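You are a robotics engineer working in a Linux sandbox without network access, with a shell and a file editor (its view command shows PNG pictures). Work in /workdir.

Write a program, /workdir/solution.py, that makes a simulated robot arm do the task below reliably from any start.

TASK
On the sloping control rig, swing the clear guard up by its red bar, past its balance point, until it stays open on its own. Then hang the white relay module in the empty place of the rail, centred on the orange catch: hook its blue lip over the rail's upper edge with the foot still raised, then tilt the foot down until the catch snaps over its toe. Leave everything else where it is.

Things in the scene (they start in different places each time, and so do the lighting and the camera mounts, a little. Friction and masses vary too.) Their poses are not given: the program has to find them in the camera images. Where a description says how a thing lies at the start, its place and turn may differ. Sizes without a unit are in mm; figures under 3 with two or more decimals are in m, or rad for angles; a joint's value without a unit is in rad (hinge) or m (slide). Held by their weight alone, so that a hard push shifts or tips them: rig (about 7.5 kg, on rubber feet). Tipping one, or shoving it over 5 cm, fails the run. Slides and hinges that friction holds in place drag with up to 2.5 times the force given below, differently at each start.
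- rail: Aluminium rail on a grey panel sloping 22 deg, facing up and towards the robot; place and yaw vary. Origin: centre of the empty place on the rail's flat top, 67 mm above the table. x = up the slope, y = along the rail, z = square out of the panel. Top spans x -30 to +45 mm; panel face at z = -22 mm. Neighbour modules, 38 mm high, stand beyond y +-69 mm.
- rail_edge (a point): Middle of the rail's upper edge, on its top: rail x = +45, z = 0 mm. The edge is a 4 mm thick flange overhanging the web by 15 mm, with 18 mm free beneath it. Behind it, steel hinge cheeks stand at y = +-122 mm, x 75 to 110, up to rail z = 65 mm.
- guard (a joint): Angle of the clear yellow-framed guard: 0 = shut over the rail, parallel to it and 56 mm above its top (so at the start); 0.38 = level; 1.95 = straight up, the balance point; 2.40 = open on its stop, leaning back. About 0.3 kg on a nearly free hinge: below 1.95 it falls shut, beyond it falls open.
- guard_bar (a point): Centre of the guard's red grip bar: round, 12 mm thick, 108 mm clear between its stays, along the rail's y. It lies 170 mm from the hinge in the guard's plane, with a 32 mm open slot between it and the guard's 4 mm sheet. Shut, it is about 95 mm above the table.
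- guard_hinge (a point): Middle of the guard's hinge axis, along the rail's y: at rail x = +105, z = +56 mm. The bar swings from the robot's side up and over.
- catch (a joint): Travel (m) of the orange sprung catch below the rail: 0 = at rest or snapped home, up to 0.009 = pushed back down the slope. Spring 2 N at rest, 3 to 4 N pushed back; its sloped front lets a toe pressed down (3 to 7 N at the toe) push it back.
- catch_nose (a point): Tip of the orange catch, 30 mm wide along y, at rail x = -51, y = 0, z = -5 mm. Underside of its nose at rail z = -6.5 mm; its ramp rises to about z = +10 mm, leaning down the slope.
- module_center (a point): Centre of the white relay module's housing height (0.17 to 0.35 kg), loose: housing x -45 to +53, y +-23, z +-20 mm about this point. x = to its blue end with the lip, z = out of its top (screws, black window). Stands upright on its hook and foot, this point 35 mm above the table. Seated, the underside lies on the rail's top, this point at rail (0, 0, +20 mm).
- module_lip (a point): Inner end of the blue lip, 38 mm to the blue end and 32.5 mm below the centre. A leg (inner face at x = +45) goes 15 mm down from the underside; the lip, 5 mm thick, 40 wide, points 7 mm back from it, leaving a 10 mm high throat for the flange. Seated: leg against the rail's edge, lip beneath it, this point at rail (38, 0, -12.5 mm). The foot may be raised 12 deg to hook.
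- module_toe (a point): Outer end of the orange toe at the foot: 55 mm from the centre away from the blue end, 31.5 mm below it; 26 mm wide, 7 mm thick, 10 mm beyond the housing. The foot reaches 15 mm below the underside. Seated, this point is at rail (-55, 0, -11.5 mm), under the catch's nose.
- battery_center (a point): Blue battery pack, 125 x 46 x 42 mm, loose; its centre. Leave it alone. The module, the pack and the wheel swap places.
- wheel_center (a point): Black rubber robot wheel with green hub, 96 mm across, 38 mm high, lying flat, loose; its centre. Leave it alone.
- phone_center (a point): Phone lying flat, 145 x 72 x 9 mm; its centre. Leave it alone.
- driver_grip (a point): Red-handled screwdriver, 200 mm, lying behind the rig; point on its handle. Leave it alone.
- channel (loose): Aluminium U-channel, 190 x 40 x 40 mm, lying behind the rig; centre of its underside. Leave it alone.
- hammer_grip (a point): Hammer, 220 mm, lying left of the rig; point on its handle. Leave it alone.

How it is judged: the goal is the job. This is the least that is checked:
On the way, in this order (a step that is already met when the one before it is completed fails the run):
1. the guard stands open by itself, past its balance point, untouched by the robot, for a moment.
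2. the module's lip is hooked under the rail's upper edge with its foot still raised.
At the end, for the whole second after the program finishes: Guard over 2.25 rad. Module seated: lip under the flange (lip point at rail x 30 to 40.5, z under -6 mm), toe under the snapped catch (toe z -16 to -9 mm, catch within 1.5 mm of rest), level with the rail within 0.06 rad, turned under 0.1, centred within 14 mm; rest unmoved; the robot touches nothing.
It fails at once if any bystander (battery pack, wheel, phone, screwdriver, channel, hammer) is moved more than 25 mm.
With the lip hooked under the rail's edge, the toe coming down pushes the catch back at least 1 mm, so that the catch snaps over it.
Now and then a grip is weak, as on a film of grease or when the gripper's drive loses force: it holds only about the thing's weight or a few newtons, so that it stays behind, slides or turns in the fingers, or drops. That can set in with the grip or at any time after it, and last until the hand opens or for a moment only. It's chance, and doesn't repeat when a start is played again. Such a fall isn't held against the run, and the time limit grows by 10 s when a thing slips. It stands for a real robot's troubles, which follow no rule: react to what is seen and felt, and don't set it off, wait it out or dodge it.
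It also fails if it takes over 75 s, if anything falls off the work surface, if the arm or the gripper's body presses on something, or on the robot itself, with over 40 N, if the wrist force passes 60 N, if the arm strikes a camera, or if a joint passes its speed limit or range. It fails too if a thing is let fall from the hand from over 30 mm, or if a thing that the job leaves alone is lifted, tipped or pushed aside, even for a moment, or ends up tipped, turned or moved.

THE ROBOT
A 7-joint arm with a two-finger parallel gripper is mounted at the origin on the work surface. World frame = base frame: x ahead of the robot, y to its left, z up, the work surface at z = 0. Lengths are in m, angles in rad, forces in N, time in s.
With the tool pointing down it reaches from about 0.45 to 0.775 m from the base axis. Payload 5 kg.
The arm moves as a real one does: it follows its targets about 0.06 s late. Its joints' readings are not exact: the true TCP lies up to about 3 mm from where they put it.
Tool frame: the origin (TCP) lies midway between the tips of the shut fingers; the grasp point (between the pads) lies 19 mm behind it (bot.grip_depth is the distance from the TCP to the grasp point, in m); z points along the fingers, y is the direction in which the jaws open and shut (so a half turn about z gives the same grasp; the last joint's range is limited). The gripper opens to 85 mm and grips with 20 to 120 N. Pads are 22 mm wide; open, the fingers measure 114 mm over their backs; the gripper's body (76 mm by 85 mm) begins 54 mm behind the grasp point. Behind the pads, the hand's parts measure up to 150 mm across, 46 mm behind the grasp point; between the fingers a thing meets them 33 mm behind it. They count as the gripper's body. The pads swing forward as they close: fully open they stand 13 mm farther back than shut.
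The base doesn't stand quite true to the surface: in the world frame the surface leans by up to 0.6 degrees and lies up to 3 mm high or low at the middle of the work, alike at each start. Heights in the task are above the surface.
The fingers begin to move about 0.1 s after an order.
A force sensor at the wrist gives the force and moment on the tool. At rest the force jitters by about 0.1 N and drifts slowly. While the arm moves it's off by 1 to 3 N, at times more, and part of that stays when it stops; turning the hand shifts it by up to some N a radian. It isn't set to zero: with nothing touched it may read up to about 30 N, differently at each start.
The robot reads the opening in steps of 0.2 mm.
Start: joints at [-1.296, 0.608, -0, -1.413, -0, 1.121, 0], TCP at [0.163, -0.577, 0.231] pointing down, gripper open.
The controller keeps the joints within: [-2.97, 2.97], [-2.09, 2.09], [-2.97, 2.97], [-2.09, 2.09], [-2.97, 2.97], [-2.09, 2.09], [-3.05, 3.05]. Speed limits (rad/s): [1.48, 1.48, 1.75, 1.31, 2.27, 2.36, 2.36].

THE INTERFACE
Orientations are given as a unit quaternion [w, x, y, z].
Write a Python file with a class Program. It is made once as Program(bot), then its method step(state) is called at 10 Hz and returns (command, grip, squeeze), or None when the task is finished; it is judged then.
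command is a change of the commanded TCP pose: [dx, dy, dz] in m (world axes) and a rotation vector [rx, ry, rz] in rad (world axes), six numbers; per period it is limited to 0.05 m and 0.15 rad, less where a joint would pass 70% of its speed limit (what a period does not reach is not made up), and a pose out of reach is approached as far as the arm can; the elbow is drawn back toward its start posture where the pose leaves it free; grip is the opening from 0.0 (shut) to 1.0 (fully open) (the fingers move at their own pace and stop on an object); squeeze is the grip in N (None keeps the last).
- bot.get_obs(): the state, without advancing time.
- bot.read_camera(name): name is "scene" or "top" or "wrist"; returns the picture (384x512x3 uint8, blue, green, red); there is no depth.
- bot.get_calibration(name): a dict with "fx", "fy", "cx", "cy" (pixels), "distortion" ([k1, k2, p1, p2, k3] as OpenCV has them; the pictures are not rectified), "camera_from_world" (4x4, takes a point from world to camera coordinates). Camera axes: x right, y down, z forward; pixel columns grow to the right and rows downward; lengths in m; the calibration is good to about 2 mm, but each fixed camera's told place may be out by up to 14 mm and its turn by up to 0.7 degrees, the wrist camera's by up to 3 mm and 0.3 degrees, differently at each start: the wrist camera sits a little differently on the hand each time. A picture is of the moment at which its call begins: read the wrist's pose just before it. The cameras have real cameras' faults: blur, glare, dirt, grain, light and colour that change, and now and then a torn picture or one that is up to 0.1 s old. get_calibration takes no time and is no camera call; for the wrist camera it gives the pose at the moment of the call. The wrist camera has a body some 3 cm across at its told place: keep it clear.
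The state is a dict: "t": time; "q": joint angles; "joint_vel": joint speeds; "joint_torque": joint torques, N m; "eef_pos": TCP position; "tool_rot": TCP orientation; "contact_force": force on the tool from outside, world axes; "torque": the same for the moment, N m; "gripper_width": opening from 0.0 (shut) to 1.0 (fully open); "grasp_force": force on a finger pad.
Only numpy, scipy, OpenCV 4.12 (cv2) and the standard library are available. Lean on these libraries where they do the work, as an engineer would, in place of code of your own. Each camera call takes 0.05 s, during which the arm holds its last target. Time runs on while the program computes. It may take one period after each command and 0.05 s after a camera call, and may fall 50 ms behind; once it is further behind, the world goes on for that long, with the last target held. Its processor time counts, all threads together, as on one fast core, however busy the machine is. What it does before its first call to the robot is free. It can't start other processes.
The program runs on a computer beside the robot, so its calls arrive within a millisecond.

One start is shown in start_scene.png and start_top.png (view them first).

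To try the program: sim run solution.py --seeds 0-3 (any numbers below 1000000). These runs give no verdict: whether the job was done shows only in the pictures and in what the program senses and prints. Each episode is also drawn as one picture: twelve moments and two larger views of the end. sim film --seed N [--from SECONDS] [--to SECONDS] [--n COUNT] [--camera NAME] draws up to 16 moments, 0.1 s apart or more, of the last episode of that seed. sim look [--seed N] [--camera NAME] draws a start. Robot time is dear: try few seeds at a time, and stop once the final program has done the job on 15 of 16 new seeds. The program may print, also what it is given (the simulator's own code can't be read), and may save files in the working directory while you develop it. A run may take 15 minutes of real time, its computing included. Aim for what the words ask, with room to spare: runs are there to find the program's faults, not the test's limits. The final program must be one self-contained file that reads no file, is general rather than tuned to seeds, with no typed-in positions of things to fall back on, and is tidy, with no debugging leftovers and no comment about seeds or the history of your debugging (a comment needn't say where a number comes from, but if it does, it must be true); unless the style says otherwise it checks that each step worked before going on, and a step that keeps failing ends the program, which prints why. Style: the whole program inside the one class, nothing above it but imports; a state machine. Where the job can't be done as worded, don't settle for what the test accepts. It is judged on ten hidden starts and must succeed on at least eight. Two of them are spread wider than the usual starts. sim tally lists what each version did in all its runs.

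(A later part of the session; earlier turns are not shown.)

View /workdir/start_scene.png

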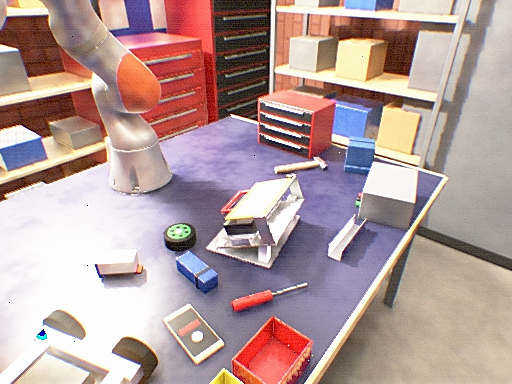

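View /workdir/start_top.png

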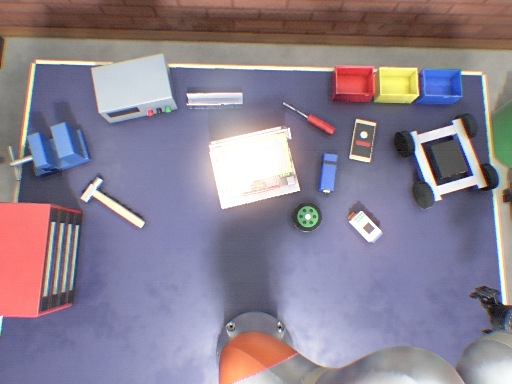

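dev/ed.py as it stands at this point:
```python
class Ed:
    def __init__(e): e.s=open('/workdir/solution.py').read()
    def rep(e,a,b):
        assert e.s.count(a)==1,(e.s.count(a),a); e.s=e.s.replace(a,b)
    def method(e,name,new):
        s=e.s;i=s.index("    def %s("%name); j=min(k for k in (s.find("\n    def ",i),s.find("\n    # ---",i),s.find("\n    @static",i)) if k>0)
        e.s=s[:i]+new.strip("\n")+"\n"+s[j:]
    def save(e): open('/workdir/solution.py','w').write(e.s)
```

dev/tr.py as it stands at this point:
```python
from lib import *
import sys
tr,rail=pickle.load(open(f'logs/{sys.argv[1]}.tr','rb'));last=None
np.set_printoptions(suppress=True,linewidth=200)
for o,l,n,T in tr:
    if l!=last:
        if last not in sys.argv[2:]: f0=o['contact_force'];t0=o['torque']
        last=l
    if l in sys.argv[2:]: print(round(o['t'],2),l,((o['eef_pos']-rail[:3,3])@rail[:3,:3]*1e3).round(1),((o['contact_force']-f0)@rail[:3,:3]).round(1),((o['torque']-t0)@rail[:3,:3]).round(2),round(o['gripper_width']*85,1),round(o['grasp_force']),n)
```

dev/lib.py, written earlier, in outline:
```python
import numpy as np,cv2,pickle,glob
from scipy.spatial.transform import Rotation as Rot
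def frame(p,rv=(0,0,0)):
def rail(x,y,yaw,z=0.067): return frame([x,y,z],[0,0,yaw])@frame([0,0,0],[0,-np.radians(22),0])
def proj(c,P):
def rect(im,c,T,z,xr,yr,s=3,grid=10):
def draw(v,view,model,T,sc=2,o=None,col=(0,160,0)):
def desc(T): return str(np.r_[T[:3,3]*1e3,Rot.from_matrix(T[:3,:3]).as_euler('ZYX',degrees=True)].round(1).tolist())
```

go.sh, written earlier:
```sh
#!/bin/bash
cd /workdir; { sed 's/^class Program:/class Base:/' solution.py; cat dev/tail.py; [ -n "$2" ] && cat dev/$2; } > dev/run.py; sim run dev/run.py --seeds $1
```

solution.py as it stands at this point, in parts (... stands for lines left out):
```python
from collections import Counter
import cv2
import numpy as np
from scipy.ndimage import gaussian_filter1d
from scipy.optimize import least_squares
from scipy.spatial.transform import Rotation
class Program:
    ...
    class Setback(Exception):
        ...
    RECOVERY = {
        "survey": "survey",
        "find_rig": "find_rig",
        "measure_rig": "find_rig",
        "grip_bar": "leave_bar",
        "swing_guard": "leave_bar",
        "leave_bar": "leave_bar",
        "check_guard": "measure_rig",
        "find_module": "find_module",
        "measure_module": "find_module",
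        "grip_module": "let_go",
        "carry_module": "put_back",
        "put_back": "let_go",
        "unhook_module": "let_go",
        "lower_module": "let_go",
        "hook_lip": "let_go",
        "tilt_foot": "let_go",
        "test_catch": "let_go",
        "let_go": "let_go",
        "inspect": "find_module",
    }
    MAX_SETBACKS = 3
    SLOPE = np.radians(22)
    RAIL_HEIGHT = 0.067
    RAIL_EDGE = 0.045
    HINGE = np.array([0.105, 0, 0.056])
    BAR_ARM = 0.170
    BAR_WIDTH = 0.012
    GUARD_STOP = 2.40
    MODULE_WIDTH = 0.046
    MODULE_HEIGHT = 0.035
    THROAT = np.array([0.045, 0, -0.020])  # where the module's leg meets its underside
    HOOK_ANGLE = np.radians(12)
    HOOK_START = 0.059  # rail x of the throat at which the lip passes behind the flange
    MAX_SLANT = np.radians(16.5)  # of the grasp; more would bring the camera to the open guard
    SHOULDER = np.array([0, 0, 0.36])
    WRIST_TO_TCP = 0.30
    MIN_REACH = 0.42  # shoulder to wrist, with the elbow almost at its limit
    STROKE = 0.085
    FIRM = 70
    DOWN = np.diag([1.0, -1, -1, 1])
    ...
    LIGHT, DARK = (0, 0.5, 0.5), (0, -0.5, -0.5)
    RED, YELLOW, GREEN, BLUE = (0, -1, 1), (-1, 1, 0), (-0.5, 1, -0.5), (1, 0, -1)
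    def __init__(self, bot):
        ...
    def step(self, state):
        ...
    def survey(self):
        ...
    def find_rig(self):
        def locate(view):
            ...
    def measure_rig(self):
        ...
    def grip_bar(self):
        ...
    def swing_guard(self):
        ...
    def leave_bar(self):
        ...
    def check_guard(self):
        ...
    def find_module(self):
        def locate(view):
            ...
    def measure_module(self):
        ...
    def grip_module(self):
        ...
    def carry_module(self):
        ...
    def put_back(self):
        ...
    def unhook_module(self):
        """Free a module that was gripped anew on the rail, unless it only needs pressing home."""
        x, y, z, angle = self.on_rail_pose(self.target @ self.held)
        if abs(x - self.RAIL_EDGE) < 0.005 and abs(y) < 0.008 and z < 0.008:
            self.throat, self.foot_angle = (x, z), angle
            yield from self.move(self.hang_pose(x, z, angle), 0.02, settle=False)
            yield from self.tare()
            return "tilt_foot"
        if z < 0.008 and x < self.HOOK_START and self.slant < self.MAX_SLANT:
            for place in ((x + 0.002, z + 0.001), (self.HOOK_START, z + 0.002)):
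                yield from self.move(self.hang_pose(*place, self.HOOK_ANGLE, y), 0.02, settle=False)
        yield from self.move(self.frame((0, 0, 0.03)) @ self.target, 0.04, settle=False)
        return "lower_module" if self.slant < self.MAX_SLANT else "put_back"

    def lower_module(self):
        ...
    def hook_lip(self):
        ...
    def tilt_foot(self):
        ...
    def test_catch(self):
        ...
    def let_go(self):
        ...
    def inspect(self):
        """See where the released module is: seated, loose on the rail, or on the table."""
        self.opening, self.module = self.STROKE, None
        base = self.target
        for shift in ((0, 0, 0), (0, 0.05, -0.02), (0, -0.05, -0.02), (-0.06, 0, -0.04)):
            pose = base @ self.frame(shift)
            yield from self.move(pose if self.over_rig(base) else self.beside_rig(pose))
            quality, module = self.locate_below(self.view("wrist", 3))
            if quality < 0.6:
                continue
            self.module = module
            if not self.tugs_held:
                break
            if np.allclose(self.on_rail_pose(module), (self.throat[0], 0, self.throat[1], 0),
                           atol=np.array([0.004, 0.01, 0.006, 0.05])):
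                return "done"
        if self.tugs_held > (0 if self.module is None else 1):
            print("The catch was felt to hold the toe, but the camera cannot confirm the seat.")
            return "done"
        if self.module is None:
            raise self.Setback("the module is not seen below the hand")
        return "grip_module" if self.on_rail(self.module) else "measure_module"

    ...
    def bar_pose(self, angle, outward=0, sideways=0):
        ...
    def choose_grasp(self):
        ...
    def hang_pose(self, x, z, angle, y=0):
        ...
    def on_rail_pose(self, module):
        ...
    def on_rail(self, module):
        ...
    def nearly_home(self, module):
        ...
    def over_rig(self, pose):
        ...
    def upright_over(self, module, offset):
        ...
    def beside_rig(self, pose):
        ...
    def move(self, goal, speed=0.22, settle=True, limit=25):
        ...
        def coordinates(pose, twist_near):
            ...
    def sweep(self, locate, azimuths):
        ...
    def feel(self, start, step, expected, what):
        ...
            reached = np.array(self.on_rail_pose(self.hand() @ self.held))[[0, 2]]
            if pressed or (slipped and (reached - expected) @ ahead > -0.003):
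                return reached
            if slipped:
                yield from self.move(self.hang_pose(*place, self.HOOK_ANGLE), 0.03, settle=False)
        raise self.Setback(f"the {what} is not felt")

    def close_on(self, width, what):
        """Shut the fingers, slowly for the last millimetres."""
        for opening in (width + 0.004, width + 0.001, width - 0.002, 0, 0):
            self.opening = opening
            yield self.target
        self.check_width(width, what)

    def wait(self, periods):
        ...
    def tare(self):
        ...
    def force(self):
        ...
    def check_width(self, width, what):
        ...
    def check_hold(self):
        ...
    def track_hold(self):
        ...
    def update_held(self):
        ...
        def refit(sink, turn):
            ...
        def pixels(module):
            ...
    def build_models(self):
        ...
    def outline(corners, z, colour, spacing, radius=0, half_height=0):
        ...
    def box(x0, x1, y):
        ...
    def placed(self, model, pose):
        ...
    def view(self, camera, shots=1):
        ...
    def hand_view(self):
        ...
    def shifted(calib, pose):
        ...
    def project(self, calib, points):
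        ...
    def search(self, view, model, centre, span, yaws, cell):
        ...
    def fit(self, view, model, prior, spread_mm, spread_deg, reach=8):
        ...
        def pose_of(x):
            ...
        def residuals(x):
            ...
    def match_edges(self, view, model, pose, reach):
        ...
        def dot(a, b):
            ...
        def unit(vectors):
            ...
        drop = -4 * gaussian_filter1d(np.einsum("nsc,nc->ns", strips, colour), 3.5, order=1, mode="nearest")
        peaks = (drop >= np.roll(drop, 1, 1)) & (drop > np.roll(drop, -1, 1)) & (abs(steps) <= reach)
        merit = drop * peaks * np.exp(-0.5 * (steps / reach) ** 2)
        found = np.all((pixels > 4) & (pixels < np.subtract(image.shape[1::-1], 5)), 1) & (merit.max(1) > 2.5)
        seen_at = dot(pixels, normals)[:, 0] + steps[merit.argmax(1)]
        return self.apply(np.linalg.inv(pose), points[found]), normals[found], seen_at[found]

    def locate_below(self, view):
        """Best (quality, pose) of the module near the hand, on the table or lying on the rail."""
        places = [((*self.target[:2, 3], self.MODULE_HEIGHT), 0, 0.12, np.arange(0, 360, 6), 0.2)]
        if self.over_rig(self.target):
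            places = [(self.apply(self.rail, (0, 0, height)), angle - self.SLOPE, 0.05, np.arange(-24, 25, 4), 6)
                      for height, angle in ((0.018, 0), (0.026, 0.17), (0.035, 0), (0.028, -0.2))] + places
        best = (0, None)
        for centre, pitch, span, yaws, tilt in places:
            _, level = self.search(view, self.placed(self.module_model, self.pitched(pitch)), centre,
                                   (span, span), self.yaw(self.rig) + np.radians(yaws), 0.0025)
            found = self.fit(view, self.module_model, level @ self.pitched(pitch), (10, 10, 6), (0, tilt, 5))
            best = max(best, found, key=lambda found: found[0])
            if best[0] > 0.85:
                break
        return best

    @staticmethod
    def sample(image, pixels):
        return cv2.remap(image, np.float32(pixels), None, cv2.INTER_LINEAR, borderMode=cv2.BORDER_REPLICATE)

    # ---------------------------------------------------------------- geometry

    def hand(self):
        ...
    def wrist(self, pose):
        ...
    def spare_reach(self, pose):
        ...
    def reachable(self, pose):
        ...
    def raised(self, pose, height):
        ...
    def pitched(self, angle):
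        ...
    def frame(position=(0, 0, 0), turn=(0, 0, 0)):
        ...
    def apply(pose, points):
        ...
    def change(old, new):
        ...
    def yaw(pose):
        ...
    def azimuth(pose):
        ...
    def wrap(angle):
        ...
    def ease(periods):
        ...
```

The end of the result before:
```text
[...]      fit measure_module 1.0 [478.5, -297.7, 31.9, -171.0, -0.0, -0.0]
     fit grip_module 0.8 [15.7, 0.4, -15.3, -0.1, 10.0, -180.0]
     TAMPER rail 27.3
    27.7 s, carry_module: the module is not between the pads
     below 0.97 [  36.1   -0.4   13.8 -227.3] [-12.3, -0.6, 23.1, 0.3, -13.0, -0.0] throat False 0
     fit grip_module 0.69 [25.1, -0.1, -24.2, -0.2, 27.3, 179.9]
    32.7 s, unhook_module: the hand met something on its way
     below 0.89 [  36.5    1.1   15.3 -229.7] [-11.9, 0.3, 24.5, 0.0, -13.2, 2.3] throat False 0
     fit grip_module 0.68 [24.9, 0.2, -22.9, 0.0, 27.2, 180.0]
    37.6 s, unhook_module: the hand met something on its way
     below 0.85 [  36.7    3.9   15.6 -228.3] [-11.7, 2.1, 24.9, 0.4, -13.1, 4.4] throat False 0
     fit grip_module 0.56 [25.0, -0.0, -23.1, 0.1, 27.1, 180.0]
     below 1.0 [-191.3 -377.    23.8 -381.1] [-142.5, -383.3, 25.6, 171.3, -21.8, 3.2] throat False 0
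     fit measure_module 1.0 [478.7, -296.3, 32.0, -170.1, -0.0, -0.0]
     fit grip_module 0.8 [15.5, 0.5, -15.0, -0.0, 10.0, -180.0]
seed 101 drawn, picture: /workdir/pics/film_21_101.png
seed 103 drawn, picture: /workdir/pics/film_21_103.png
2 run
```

```bash
cd /workdir/dev; python3 - <<'E'
from ed import Ed
e=Ed()
e.rep('''        if z < 0.008 and x < self.HOOK_START and self.slant < self.MAX_SLANT:
''','''        if angle < -0.1:
            yield from self.free_toe()
        elif z < 0.008 and x < self.HOOK_START and self.slant < self.MAX_SLANT:
''')
e.rep('''    def close_on(''','''    def free_toe(self):
        """Draw the toe from under the catch: up the slope to the rail's lower edge, then up along it."""
        yield from self.tare()
        for index in range(40):
            along, _, up = self.force()
            shift = (np.clip(1e-4 * (along + 7), -0.0005, 0.0007 if index < 22 else 0), 0,
                     np.clip(5e-5 * (up + 16), -0.0003, 0.0002 if index < 16 else 0.0008))
            yield self.frame(self.rail[:3, :3] @ shift) @ self.target

    def close_on(''')
e.save()
E
./go.sh 101 tB.py | tee o.txt; python3 tr.py $(grep -o 'log [0-9]*' o.txt | cut -d' ' -f2) unhook_module | head -56
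```

```text
seed 101: ran (50.63 s, 0.23 s of it while the program computed)
  peaks (forces smoothed over 0.04 s; joint_speed as a share of its limit): {'wrist_N': 22.33, 'joint_speed': 0.66}
  printed:
     fit survey 0.83 [-1.0, 0.7, 0.0, 0.0, 0.0, 0.0]
     fit measure_rig 0.96 [565.4, 75.0, 62.8, 10.6, -22.0, -0.2]
     fit measure_module 1.0 [454.4, -268.4, 33.5, 104.2, -0.0, -0.0]
     fit grip_module 0.8 [-0.1, -0.4, -15.5, -0.0, -0.1, -180.0]
     TAMPER rail 26.5
    26.8 s, carry_module: the module is not between the pads
     below 0.88 [  39.7    1.7   19.5 -233.9] [-8.6, -0.6, 28.5, 0.8, -13.4, 4.5] throat False 0
     fit grip_module 0.61 [17.6, -0.6, -15.0, 0.0, 13.4, 180.0]
     below 0.88 [46.5  1.2  1.1 -3.8] [1.5, -0.8, 20.9, 1.8, -0.2, 1.7] throat [46.3  2.1] 0.014
    Done: the guard is open and the module is latched on the rail.
    survey@0.0 (0.95) measure_rig@0.1 grip_bar@4.3 swing_guard@7.0 leave_bar@12.2 (0.73) (0.93) find_module@13.5 measure_module@17.4 grip_module@18.6 carry_module@21.6 let_go@26.8 inspect@28.1 grip_module@28.3 unhook_module@31.6 lower_module@36.8 [58.8 -0.4] hook_lip@39.9 [46.9  3.6] [47.5  1.3] tilt_foot@44.1 test_catch@47.1 let_go@47.7 inspect@49.0 done@49.2
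     peaks {'swing_guard': 20, 'grip_module': 10, 'test_catch': 12} qmax [1.3  0.81 0.29 2.07 0.32 1.25 2.32] hold q>=0.63 d<=1.4 a<=1.2 log 11822
seed 101 drawn, picture: /workdir/pics/film_22_101.png
1 run
31.63 unhook_module [-29.5   0.1  12.5] [0. 0. 0.] [0. 0. 0.] 45.4 70 0
31.78 unhook_module [-29.6   0.   12.5] [ 0.6 -0.2 -1.2] [-0.04 -0.02 -0.02] 45.4 70 0
31.88 unhook_module [-29.6   0.1  12.5] [ 0.5 -0.  -1.1] [-0.02 -0.05 -0.  ] 45.4 70 0
31.98 unhook_module [-29.3   0.1  12.6] [-1.2 -0.8 -2.1] [-0.18  0.34  0.01] 45.4 70 0
32.08 unhook_module [-28.8   0.   12.8] [-0.8 -0.7 -2.7] [-0.19  0.28  0.02] 45.4 71 0
32.18 unhook_module [-28.2   0.   13. ] [-0.8 -0.5 -3.6] [-0.19  0.29  0.  ] 45.4 71 0
32.28 unhook_module [-27.6   0.   13.2] [-0.6 -0.7 -3.6] [-0.18  0.3   0.  ] 45.4 71 0
32.38 unhook_module [-27.    0.   13.4] [-0.9 -1.  -3.6] [-0.18  0.29  0.01] 45.4 71 0
32.48 unhook_module [-26.5   0.   13.6] [-0.5 -1.  -3.4] [-0.2   0.28 -0.  ] 45.4 71 0
32.58 unhook_module [-25.9   0.   13.8] [-0.7 -0.9 -3.9] [-0.19  0.3  -0.01] 45.4 71 0
32.68 unhook_module [-25.3   0.   14. ] [-0.8 -1.  -4.1] [-0.2   0.3   0.01] 45.4 71 0
32.78 unhook_module [-24.7   0.   14.2] [-1.1 -0.8 -3.9] [-0.19  0.3  -0.02] 45.4 71 0
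32.88 unhook_module [-24.1   0.   14.4] [-0.8 -0.5 -4. ] [-0.2   0.3   0.02] 45.4 71 0
32.98 unhook_module [-23.6   0.   14.6] [-0.7 -0.7 -4.3] [-0.18  0.3   0.  ] 45.4 71 0
33.08 unhook_module [-23.    0.   14.8] [-0.7 -0.6 -4. ] [-0.19  0.3   0.01] 45.4 71 0
33.18 unhook_module [-22.4   0.   15. ] [-0.8 -0.8 -4. ] [-0.19  0.3   0.01] 45.4 71 0
33.28 unhook_module [-21.8   0.   15.2] [-0.7 -0.4 -3.8] [-0.2   0.31  0.01] 45.4 71 0
33.38 unhook_module [-21.3   0.   15.4] [-0.9 -0.8 -3.9] [-0.19  0.3   0.  ] 45.4 71 0
33.48 unhook_module [-20.7   0.   15.6] [-0.7 -0.8 -4.2] [-0.19  0.3   0.01] 45.4 71 0
33.58 unhook_module [-20.1   0.   16. ] [-0.5 -0.8 -4. ] [-0.18  0.31 -0.  ] 45.4 71 0
33.68 unhook_module [-19.5   0.   16.7] [-1.  -0.4 -4.1] [-0.19  0.32  0.02] 45.4 71 0
33.78 unhook_module [-19.1   0.1  17.3] [-2.6 -0.6 -4.3] [-0.21  0.77  0.02] 45.4 71 0
33.88 unhook_module [-18.9   0.   17.9] [-4.3 -1.2 -4.8] [-0.21  1.12  0.02] 45.4 71 0
33.98 unhook_module [-18.7   0.1  18.5] [-4.9 -1.1 -5. ] [-0.2   1.33  0.03] 45.4 71 0
34.08 unhook_module [-18.6   0.1  19.1] [-5.4 -1.3 -4.8] [-0.18  1.48  0.03] 45.4 71 0
34.18 unhook_module [-18.6   0.1  19.7] [-5.4 -1.3 -4.8] [-0.21  1.49  0.03] 45.4 71 0
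34.28 unhook_module [-18.6   0.1  20.3] [-5.9 -1.2 -4.8] [-0.19  1.5   0.02] 45.4 71 0
34.38 unhook_module [-18.6   0.1  20.9] [-5.7 -1.  -5. ] [-0.2   1.5   0.02] 45.4 71 0
34.48 unhook_module [-18.6   0.1  21.5] [-5.8 -1.  -4.8] [-0.22  1.48  0.04] 45.4 71 0
34.58 unhook_module [-18.6   0.1  22.2] [-5.9 -1.2 -4.7] [-0.21  1.49  0.02] 45.4 71 0
34.68 unhook_module [-18.6   0.1  22.8] [-5.7 -0.7 -4.9] [-0.19  1.48  0.02] 45.4 71 0
34.78 unhook_module [-18.6   0.1  23.4] [-5.5 -0.9 -4.8] [-0.19  1.49  0.06] 45.4 71 0
34.88 unhook_module [-18.6   0.1  24. ] [-5.8 -1.  -4.9] [-0.17  1.5   0.02] 45.4 71 0
34.98 unhook_module [-18.6   0.1  24.6] [-5.8 -1.1 -4.6] [-0.21  1.48  0.03] 45.4 71 0
35.08 unhook_module [-18.6   0.1  25.2] [-5.6 -0.9 -5. ] [-0.21  1.49  0.05] 45.4 71 0
35.18 unhook_module [-18.6   0.1  25.8] [-5.8 -0.7 -5.5] [-0.2   1.48  0.04] 45.4 71 0
35.28 unhook_module [-18.6   0.1  26.5] [-5.9 -0.9 -4.5] [-0.19  1.47  0.05] 45.4 71 0
35.38 unhook_module [-18.6   0.1  27.1] [-5.4 -0.9 -4.6] [-0.21  1.46  0.05] 45.4 71 0
35.48 unhook_module [-18.6   0.1  27.7] [-5.6 -0.9 -4.7] [-0.21  1.47  0.03] 45.4 71 0
35.58 unhook_module [-18.6   0.1  28.3] [-5.6 -0.9 -4.9] [-0.2   1.49  0.04] 45.4 71 0
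35.68 unhook_module [-18.6   0.1  28.9] [-5.5 -0.7 -5. ] [-0.22  1.47  0.04] 45.4 71 0
35.78 unhook_module [-18.5   0.1  29.5] [-5.6 -0.7 -5. ] [-0.19  1.42  0.06] 45.4 71 0
35.88 unhook_module [-18.2   0.1  30.2] [-1.5 -0.5 -2.2] [-0.17  0.52  0.01] 45.4 72 0
35.98 unhook_module [-17.7   0.   31. ] [-1.  -0.3 -3.9] [-0.2   0.3   0.02] 45.4 71 0
36.08 unhook_module [-17.    0.   32.8] [-0.8 -1.4 -4.2] [-0.19  0.32 -0.  ] 45.4 71 0
36.18 unhook_module [-15.7   0.   36. ] [-0.6 -1.2 -4.1] [-0.18  0.3  -0.01] 45.4 71 0
36.28 unhook_module [-14.   -0.   40.1] [-0.8 -0.9 -4.2] [-0.2   0.31  0.  ] 45.4 71 0
36.38 unhook_module [-12.2  -0.   44.6] [-1.5 -0.8 -3.7] [-0.2   0.3   0.02] 45.4 71 0
36.48 unhook_module [-10.4  -0.1  49.1] [-0.9 -2.1 -3.5] [-0.18  0.29 -0.03] 45.4 71 0
36.58 unhook_module [-8.7 -0.1 53.1] [-0.6 -0.5 -3.2] [-0.19  0.29  0.  ] 45.4 71 0
36.68 unhook_module [-7.5 -0.1 56.2] [-0.6 -0.7 -3.9] [-0.19  0.29 -0.01] 45.4 71 0
```

```bash
cd /workdir/dev; python3 - <<'E'
from ed import Ed
e=Ed()
e.method("locate_below",'''
    def locate_below(self, view):
        """Best (quality, pose) of the module near the hand, on the table or lying on the rail."""
        def locate(ground, centre, pitch, span, yaws, pitch_spread):
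            lying = self.frame(turn=self.change(self.rig, ground)[3:] @ self.rig[:3, :3]) @ self.pitched(pitch)
            _, guess = self.search(view, self.placed(self.module_model, lying), centre, (span, span),
                                   self.yaw(self.rig) + np.radians(yaws), 0.002)
            turn = self.frame(turn=(0, 0, self.yaw(guess) - self.yaw(self.rig)))
            guess[:3, :3] = (ground @ turn @ self.pitched(pitch))[:3, :3]
            return self.fit(view, self.module_model, guess, (10, 10, 6), (0, pitch_spread, 5))

        found = [locate(self.rig, (*self.target[:2, 3], self.MODULE_HEIGHT), 0, 0.12, np.arange(0, 360, 5), 0)]
        if self.over_rig(self.target):
            found += [locate(self.rail, self.apply(self.rail, (0, 0, height)), pitch, 0.05, np.arange(-24, 25, 4), 6)
                      for height, pitch in ((0.02, 0), (0.027, 0.17), (0.035, 0), (0.026, -0.22))]
        return max(found, key=lambda candidate: candidate[0])
''')
e.rep("lying = self.frame(turn=self.change(self.rig, ground)[3:] @ self.rig[:3, :3]) @ self.pitched(pitch)","lying = np.linalg.inv(self.rig) @ ground @ self.pitched(pitch)")
e.save()
E
cat > t6.py <<'E'
from lib import *
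import sys; sys.path.insert(0,'..')
from solution import Program
for f in sorted(glob.glob('logs/*.nt')):
    n=f[:-3];L=pickle.load(open(n+'.pkl','rb'));N,c=pickle.load(open(f,'rb'));tr,rl=pickle.load(open(n+'.tr','rb'))
    p=Program.__new__(Program);p.build_models();p.rail=rl;p.rig=rl@p.pitched(p.SLOPE)
    I=[e for e in L if e[4]=='inspect']
    for k in range(0,len(I),3):
        p.obs=I[k][3];p.target=p.hand();v=(np.float32(np.median([e[1] for e in I[k:k+3]],0)),p.shifted(c,np.linalg.inv(p.target)))
        q,T=p.locate_below(v);print(n,round(q,2),desc(np.linalg.inv(rl)@T))
E
python3 t6.py; ./go.sh 200-207 | grep -v -e 'drawn' -e printed
```

```text
logs/10065 0.91 [-0.4, 0.1, 19.8, -0.1, -0.2, 0.0]
logs/10066 1.0 [-0.4, 0.3, 19.5, 0.1, -0.2, -0.0]
logs/10067 1.0 [0.9, 0.2, 20.2, 0.2, -0.6, 0.0]
logs/11822 0.95 [-11.8, -2.6, 25.0, 0.9, -12.8, -0.6]
logs/11822 0.89 [1.1, -1.4, 20.5, 1.9, -0.0, 0.0]
logs/12079 0.95 [0.8, -0.6, 21.0, 0.0, -0.7, -0.0]
logs/12080 0.83 [-0.2, -0.5, 17.8, -1.0, 0.6, -0.0]
logs/12081 0.91 [-1.4, -0.9, 16.6, -0.6, 1.5, -0.1]
logs/12082 0.91 [2.4, -0.5, 20.1, 0.1, -0.1, -0.0]
logs/22145 0.85 [1.8, -1.3, 20.4, -0.1, -0.2, 0.0]
logs/22145 0.92 [2.2, -0.3, 20.8, 0.1, -1.0, -0.0]
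logs/22146 1.0 [-71.4, -239.5, -4.0, -117.9, -10.7, -19.3]
logs/22146 1.0 [0.6, -0.5, 21.7, 0.2, -1.1, -0.0]
logs/22147 0.88 [-3.0, -0.2, 15.9, -0.6, 2.3, -0.1]
logs/22147 0.82 [-0.6, -1.0, 17.9, -1.1, 1.6, 0.0]
logs/22149 1.0 [0.4, -0.0, 20.9, 0.1, -0.8, -0.0]
logs/28606 0.36 [-76.7, -250.7, 2.6, -91.9, -0.8, -22.0]
logs/28606 0.39 [-82.4, -243.1, 9.4, 161.2, -20.9, 6.9]
logs/28606 0.45 [-41.0, -128.6, -17.8, -0.1, 22.0, -0.0]
logs/28606 0.47 [-36.1, -130.9, 2.7, 0.4, 22.0, 0.1]
logs/30847 0.92 [1.0, 0.5, 22.0, 0.3, -0.6, -0.0]
logs/30847 1.0 [-1.2, -0.6, 19.3, -0.4, 0.5, -0.0]
logs/31466 0.97 [0.2, -0.9, 17.5, -0.4, 0.5, -0.0]
logs/5088 0.95 [-11.7, -2.3, 25.1, 0.7, -12.8, -0.5]
logs/5088 0.89 [-11.7, -3.5, 27.2, -0.8, -13.8, 0.2]
logs/5088 0.91 [-12.9, -3.6, 25.9, 0.1, -13.2, -0.9]
logs/5088 0.89 [-12.9, -3.7, 26.0, 0.1, -13.4, -0.9]
seed 200: ran (41.73 s, 0.28 s of it while the program computed)
  peaks (forces smoothed over 0.04 s; joint_speed as a share of its limit): {'wrist_N': 24.04, 'joint_speed': 0.67}
     fit survey 0.75 [1.7, -1.4, 0.0, 0.0, 0.0, 0.0]
     fit measure_rig 0.95 [518.5, 240.6, 59.9, -1.2, -22.0, -0.3]
     fit measure_module 1.0 [671.4, -181.3, 31.3, 86.4, -0.0, -0.0]
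     fit grip_module 0.8 [-0.8, 0.7, -15.0, -0.1, -0.0, -180.0]
     fit locate 0.38 [489.4, 198.5, 46.0, 175.6, 0.0, 0.3]
     fit locate 0.88 [512.7, 240.9, 80.3, -1.1, -23.3, -0.3]
     fit locate 0.47 [498.5, 241.1, 80.3, -2.6, 15.4, -0.3]
     fit locate 0.88 [512.9, 240.9, 80.9, -1.1, -23.6, -0.3]
     fit locate 0.71 [514.6, 241.0, 82.8, -0.6, -27.1, -0.6]
     below 0.88 [ 47.7   0.1   2.1 -22.7] [2.3, 0.0, 21.1, 0.1, -1.3, -0.0] throat [45.3 -0.3] -0.01
    Done: the guard is open and the module is latched on the rail.
    survey@0.0 (0.88) measure_rig@0.1 grip_bar@4.8 swing_guard@7.5 leave_bar@12.7 (0.68) (0.84) find_module@13.9 measure_module@17.7 grip_module@18.9 carry_module@21.9 lower_module@27.2 [58.9 -3.8] hook_lip@29.5 [45.9  0.5] [46.6 -1.1] tilt_foot@33.7 test_catch@37.9 let_go@38.6 inspect@39.9 (0.47) (0.64) (0.55) (0.56) (0.62) done@40.1
     peaks {'swing_guard': 21, 'hook_lip': 21, 'test_catch': 11} qmax [1.3  1.1  0.38 2.07 0.33 1.48 2.45] hold q>=0.64 d<=0.4 a<=0.3 log 15243
seed 201: ran (40.84 s, 0.39 s of it while the program computed)
  peaks (forces smoothed over 0.04 s; joint_speed as a share of its limit): {'wrist_N': 26.41, 'joint_speed': 0.68}
     fit survey 0.83 [0.6, -0.3, 0.0, 0.0, 0.0, 0.0]
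     fit measure_rig 0.97 [527.4, 118.6, 60.9, 10.2, -22.0, -0.1]
     fit measure_module 1.0 [434.7, -208.9, 31.4, 88.9, -0.0, -0.0]
     fit grip_module 0.8 [-0.5, -0.3, -15.5, -0.0, -0.0, -180.0]
     fit locate 0.56 [511.6, 114.2, 50.2, 10.3, 0.0, -0.1]
     fit locate 0.94 [521.0, 116.7, 78.9, 10.1, -22.3, -0.0]
     fit locate 0.56 [507.9, 114.4, 80.0, 9.4, 12.4, -0.1]
     fit locate 0.94 [521.0, 116.7, 79.1, 10.1, -22.3, -0.0]
     fit locate 0.68 [527.8, 118.1, 83.3, 11.1, -33.8, -0.6]
     below 0.94 [45.8 -0.8 -0.6 -5.6] [0.7, -0.7, 19.2, -0.1, -0.3, 0.0] throat [45.2  0.1] -0.01
    Done: the guard is open and the module is latched on the rail.
    survey@0.0 (0.95) measure_rig@0.1 grip_bar@4.3 swing_guard@7.1 leave_bar@12.3 (0.70) (0.95) find_module@13.5 measure_module@17.0 grip_module@18.2 carry_module@21.3 lower_module@26.4 [58.9 -3.3] hook_lip@28.6 [45.9  0.9] [46.5 -0.7] tilt_foot@32.8 test_catch@37.0 let_go@37.6 inspect@38.9 (0.48) (0.73) (0.63) (0.61) (0.69) done@39.1
     peaks {'swing_guard': 28, 'hook_lip': 10, 'test_catch': 12} qmax [1.3  0.76 0.34 2.06 0.29 1.19 1.97] hold q>=0.64 d<=0.4 a<=0.2 log 15245
seed 202: ran (46.9 s, 0.5 s of it while the program computed)
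  peaks (forces smoothed over 0.04 s; joint_speed as a share of its limit): {'wrist_N': 21.05, 'joint_speed': 0.68}
     fit survey 0.71 [-1.4, -1.1, 0.0, 0.0, 0.0, 0.0]
     fit measure_rig 0.94 [604.1, 138.4, 60.7, 13.1, -22.0, 0.3]
     fit measure_module 1.0 [488.1, -117.1, 30.4, 112.4, -0.0, -0.0]
     fit grip_module 0.8 [-0.0, -0.1, -15.8, -0.0, -0.0, -180.0]
     moved 33.0 hook_lip 0.78 [1.5, -0.1, -13.8, -0.2, 2.5, -180.0]
     moved 35.0 hook_lip 0.78 [1.7, -0.1, -13.2, -0.2, 6.0, -179.9]
     moved 37.3 tilt_foot 0.78 [3.0, -0.1, -12.3, -0.3, 7.8, -179.9]
    37.3 s, tilt_foot: the module has slipped too far in the fingers
     fit locate 0.47 [583.1, 133.0, 43.8, 13.0, 0.0, 0.3]
     fit locate 0.94 [596.7, 136.5, 78.0, 13.0, -21.1, 0.3]
     fit locate 0.62 [591.2, 135.3, 78.2, 12.0, -11.1, 0.5]
     fit locate 0.94 [596.9, 136.5, 78.3, 13.0, -21.3, 0.3]
     fit locate 0.76 [603.5, 138.1, 82.2, 13.7, -31.7, -0.0]
     below 0.94 [44.1 -0.2 -1.9 15.4] [-0.5, -0.1, 18.8, -0.1, 0.9, -0.0] throat [47.8 -0.1] 0.029
     fit grip_module 0.8 [-0.0, -0.1, -16.9, -0.0, 0.7, -180.0]
     fit locate 0.44 [586.7, 134.0, 42.8, 12.9, 0.0, 0.3]
     fit locate 0.98 [597.6, 136.7, 78.9, 13.0, -22.4, 0.4]
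     fit locate 0.62 [588.3, 134.7, 81.0, 12.4, -2.3, 0.4]
     fit locate 0.98 [597.7, 136.8, 79.5, 13.0, -22.6, 0.3]
     fit locate 0.76 [603.8, 138.5, 82.7, 13.9, -33.1, 0.7]
     below 0.98 [45.7 -0.2 -0.3 -7.8] [0.6, -0.1, 19.3, -0.1, -0.4, 0.0] throat [44.3 -0.3] -0.008
    Done: the guard is open and the module is latched on the rail.
    survey@0.0 (1.00) measure_rig@0.1 grip_bar@4.5 swing_guard@7.2 leave_bar@12.4 (0.73) (0.98) find_module@13.6 measure_module@17.5 grip_module@18.7 carry_module@21.8 lower_module@27.3 [58.9 -3.4] hook_lip@29.5 [45.4  0.8] [47.8 -0.9] tilt_foot@35.0 let_go@37.3 inspect@38.7 (0.58) (0.78) (0.75) (0.73) (0.76) grip_module@38.9 unhook_module@42.0 tilt_foot@42.4 test_catch@43.0 let_go@43.7 inspect@45.0 (0.48) (0.78) (0.79) (0.75) (0.81) done@45.2
     peaks {'swing_guard': 21, 'test_catch': 13} qmax [1.3  0.8  0.35 1.95 0.32 1.22 2.16] hold q>=0.76 d<=2.5 a<=3.5 log 15247
seed 203: ran (41.33 s, 0.73 s of it while the program computed)
  peaks (forces smoothed over 0.04 s; joint_speed as a share of its limit): {'wrist_N': 23.86, 'joint_speed': 0.64}
     fit survey 0.92 [1.1, -0.8, 0.0, 0.0, 0.0, 0.0]
     fit measure_rig 0.9 [632.0, 55.8, 59.3, 0.0, -22.0, -0.0]
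     fit measure_module 1.0 [551.7, -344.3, 29.8, 26.3, -0.0, -0.0]
     fit grip_module 0.8 [-1.2, 1.2, -16.1, -0.1, 0.1, -180.0]
     moved 27.2 lower_module 0.63 [0.6, 1.1, -17.8, -0.1, 2.7, -180.0]
     moved 29.2 hook_lip 0.61 [-1.3, 1.3, -16.3, -0.1, 0.4, 180.0]
     fit locate 0.55 [616.4, 54.7, 49.4, 0.7, -0.0, -0.0]
     fit locate 0.91 [625.5, 55.4, 74.1, 0.7, -21.1, -0.3]
     fit locate 0.56 [612.9, 56.0, 76.9, -0.5, 12.5, 1.5]
     fit locate 0.89 [625.6, 55.4, 74.4, 0.7, -21.3, -0.3]
     fit locate 0.89 [625.5, 55.4, 74.2, 0.7, -21.2, -0.3]
     below 0.91 [44.2  0.1 -4.5 15. ] [-0.5, -0.4, 16.2, 0.6, 0.9, 0.0] throat [46.   0.5] -0.016
    Done: the guard is open and the module is latched on the rail.
    survey@0.0 (0.99) measure_rig@0.1 grip_bar@4.4 swing_guard@7.2 leave_bar@12.4 (0.85) (0.79) find_module@13.8 measure_module@16.5 grip_module@17.6 carry_module@20.5 lower_module@25.1 [59.4 -0.7] hook_lip@27.8 [46.7  3.5] [47.3 -0.3] tilt_foot@33.0 test_catch@37.5 let_go@38.2 inspect@39.5 (0.50) (0.77) (0.56) (0.73) (0.63) done@39.7
     peaks {'grip_bar': 12, 'swing_guard': 24, 'hook_lip': 18, 'test_catch': 10} qmax [1.3  1.01 0.23 1.89 0.13 1.33 1.79] hold q>=0.27 d<=30.0 a<=50.5 log 15249
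seed 204: ran (39.81 s, 0.31 s of it while the program computed)
  peaks (forces smoothed over 0.04 s; joint_speed as a share of its limit): {'wrist_N': 20.59, 'joint_speed': 0.67}
     fit survey 0.92 [0.6, -0.4, 0.0, 0.0, 0.0, 0.0]
     fit measure_rig 0.9 [594.5, 247.4, 59.3, -0.0, -22.0, 0.0]
     fit measure_module 1.0 [525.4, -184.8, 30.9, -37.6, -0.0, -0.0]
     fit grip_module 0.8 [-0.6, -0.3, -16.0, -0.1, 0.0, -180.0]
     fit locate 0.52 [575.9, 240.4, 42.3, -4.3, -0.0, 0.0]
     fit locate 1.0 [586.8, 247.4, 78.3, 0.2, -22.4, -0.0]
     fit locate 0.61 [576.7, 247.7, 82.2, -0.7, -0.7, 0.1]
     fit locate 1.0 [586.9, 247.4, 78.6, 0.1, -22.6, -0.0]
     fit locate 0.77 [593.6, 247.4, 81.3, 1.0, -33.6, -0.6]
     below 1.0 [45.1  0.1  0.7 -6.6] [0.0, -0.0, 20.4, 0.2, -0.4, -0.0] throat [44.3  1.1] -0.007
    Done: the guard is open and the module is latched on the rail.
    survey@0.0 (0.95) measure_rig@0.1 grip_bar@5.0 swing_guard@7.7 leave_bar@12.8 (0.88) (0.96) find_module@14.2 measure_module@16.6 grip_module@17.8 carry_module@20.7 lower_module@25.4 [58.9 -2. ] hook_lip@27.4 [45.1  2.3] [45.6  0.3] tilt_foot@31.8 test_catch@35.9 let_go@36.6 inspect@37.9 (0.54) (0.95) (0.78) (0.82) (0.87) done@38.1
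     peaks {'swing_guard': 19, 'hook_lip': 10, 'test_catch': 12} qmax [1.3  0.86 0.28 2.02 0.21 1.23 2.25] hold q>=0.80 d<=0.8 a<=0.5 log 28799
seed 205: ran (38.32 s, 0.27 s of it while the program computed)
  peaks (forces smoothed over 0.04 s; joint_speed as a share of its limit): {'wrist_N': 20.45, 'joint_speed': 0.65}
     fit survey 1.0 [2.2, -1.0, 0.0, 0.0, 0.0, 0.0]
     fit measure_rig 0.94 [597.8, 177.2, 61.6, -1.4, -22.0, 0.5]
     fit measure_module 1.0 [477.9, -148.3, 32.5, -40.9, -0.0, -0.0]
     fit grip_module 0.8 [-0.5, -0.4, -16.3, -0.0, 0.0, -180.0]
     fit locate 0.52 [579.8, 176.8, 45.0, -2.4, 0.0, 0.5]
     fit locate 1.0 [590.5, 177.0, 80.4, -1.2, -22.2, 0.4]
     fit locate 0.67 [580.1, 178.0, 83.0, -3.0, 1.1, 1.8]
     fit locate 0.98 [590.7, 177.1, 80.9, -1.2, -22.5, 0.5]
     fit locate 0.7 [597.5, 177.0, 84.6, -0.5, -33.8, -0.0]
     below 1.0 [45.4  0.   0.3 -4.4] [0.3, -0.1, 20.1, 0.2, -0.2, -0.0] throat [45.3  1. ] 0.002
    Done: the guard is open and the module is latched on the rail.
    survey@0.0 (1.00) measure_rig@0.1 grip_bar@4.7 swing_guard@7.5 leave_bar@12.7 (0.66) (0.97) find_module@13.8 measure_module@16.0 grip_module@17.2 carry_module@20.1 lower_module@24.6 [58.9 -2.1] hook_lip@26.6 [45.9  2.2] [46.5  0.2] tilt_foot@30.9 test_catch@34.5 let_go@35.2 inspect@36.5 (0.51) (0.84) (0.67) (0.73) (0.79) done@36.7
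     peaks {'swing_guard': 20, 'hook_lip': 12, 'test_catch': 13} qmax [1.3  0.79 0.27 1.99 0.19 1.18 2.13] hold q>=0.76 d<=0.8 a<=0.6 log 29540
seed 206: ran (40.59 s, 0.34 s of it while the program computed)
  peaks (forces smoothed over 0.04 s; joint_speed as a share of its limit): {'wrist_N': 23.2, 'joint_speed': 0.66}
     fit survey 0.83 [2.2, -0.9, 0.0, 0.0, 0.0, 0.0]
     fit measure_rig 0.96 [595.7, 35.6, 61.1, 2.8, -22.0, 0.4]
     fit measure_module 1.0 [388.8, -270.9, 31.7, 89.3, -0.0, -0.0]
     fit grip_module 0.8 [-0.2, 0.6, -15.5, -0.1, -0.1, -180.0]
     fit locate 0.39 [571.0, -7.2, 55.1, 177.2, -0.0, -0.4]
     fit locate 0.86 [589.3, 34.4, 78.6, 1.9, -21.8, 0.8]
     fit locate 0.85 [589.4, 34.5, 78.9, 2.0, -22.0, 1.0]
     fit locate 0.86 [589.4, 34.4, 78.9, 2.0, -22.0, 0.7]
     fit locate 0.77 [590.9, 34.5, 81.1, 2.4, -25.1, 0.1]
     below 0.86 [45.4 -1.4 -1.5  3.1] [0.5, -0.8, 18.6, -0.9, 0.2, 0.0] throat [45.5  0.3] -0.01
    Done: the guard is open and the module is latched on the rail.
    survey@0.0 (0.57) measure_rig@0.1 grip_bar@4.2 swing_guard@6.8 leave_bar@12.0 (0.71) (0.95) find_module@13.3 measure_module@17.1 grip_module@18.2 carry_module@21.2 lower_module@26.4 [58.8 -3.3] hook_lip@28.6 [46.2  0.9] [46.8 -0.5] tilt_foot@32.6 test_catch@36.8 let_go@37.5 inspect@38.8 (0.46) (0.65) (0.51) (0.64) (0.58) done@39.0
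     peaks {'swing_guard': 22, 'hook_lip': 13, 'test_catch': 14} qmax [1.3  0.75 0.25 1.99 0.3  1.18 2.14] hold q>=0.68 d<=1.1 a<=0.4 log 29592
seed 207: ran (42.67 s, 0.27 s of it while the program computed)
  peaks (forces smoothed over 0.04 s; joint_speed as a share of its limit): {'wrist_N': 51.11, 'joint_speed': 0.65}
     fit survey 1.0 [2.9, -1.3, 0.0, 0.0, 0.0, 0.0]
     fit measure_rig 0.95 [495.6, 182.0, 60.8, 9.8, -22.0, 0.1]
     fit measure_module 1.0 [537.2, -82.3, 31.7, 64.8, -0.0, -0.0]
     fit grip_module 0.81 [3.6, -0.3, -14.4, -0.0, 3.0, -180.0]
     moved 31.3 hook_lip 0.8 [4.8, -0.2, -13.3, -0.1, 5.5, -180.0]
     moved 33.6 hook_lip 0.8 [5.2, -0.2, -13.1, -0.2, 8.9, -180.0]
     fit locate 0.58 [474.1, 178.1, 39.0, 9.4, 0.0, 0.1]
     fit locate 0.95 [488.3, 181.0, 80.6, 10.2, -22.4, -0.1]
     fit locate 0.65 [481.9, 180.1, 80.1, 8.9, -10.8, 0.2]
     fit locate 0.95 [488.3, 181.0, 80.7, 10.2, -22.4, -0.1]
     fit locate 0.82 [494.5, 182.1, 83.4, 11.2, -32.1, -0.7]
     below 0.95 [45.7  0.6  1.5 -7.6] [0.5, 0.3, 21.1, 0.4, -0.4, -0.0] throat [46.5  0.9] -0.007
    Done: the guard is open and the module is latched on the rail.
    survey@0.0 (1.00) measure_rig@0.1 grip_bar@4.5 swing_guard@7.2 leave_bar@12.4 (0.69) (0.91) find_module@13.7 measure_module@16.8 grip_module@18.0 carry_module@20.9 lower_module@25.6 [59.  -2.6] hook_lip@27.7 [45.3  2.4] [47.8  0.1] tilt_foot@33.6 test_catch@37.7 let_go@39.5 inspect@40.8 (0.56) (0.79) (0.83) (0.77) (0.78) done@41.0
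     peaks {'grip_bar': 10, 'swing_guard': 24, 'hook_lip': 10, 'test_catch': 11, 'let_go': 52} qmax [1.3  0.84 0.4  2.07 0.22 1.22 1.99] hold q>=0.80 d<=1.6 a<=3.4 log 31397
8 run
```

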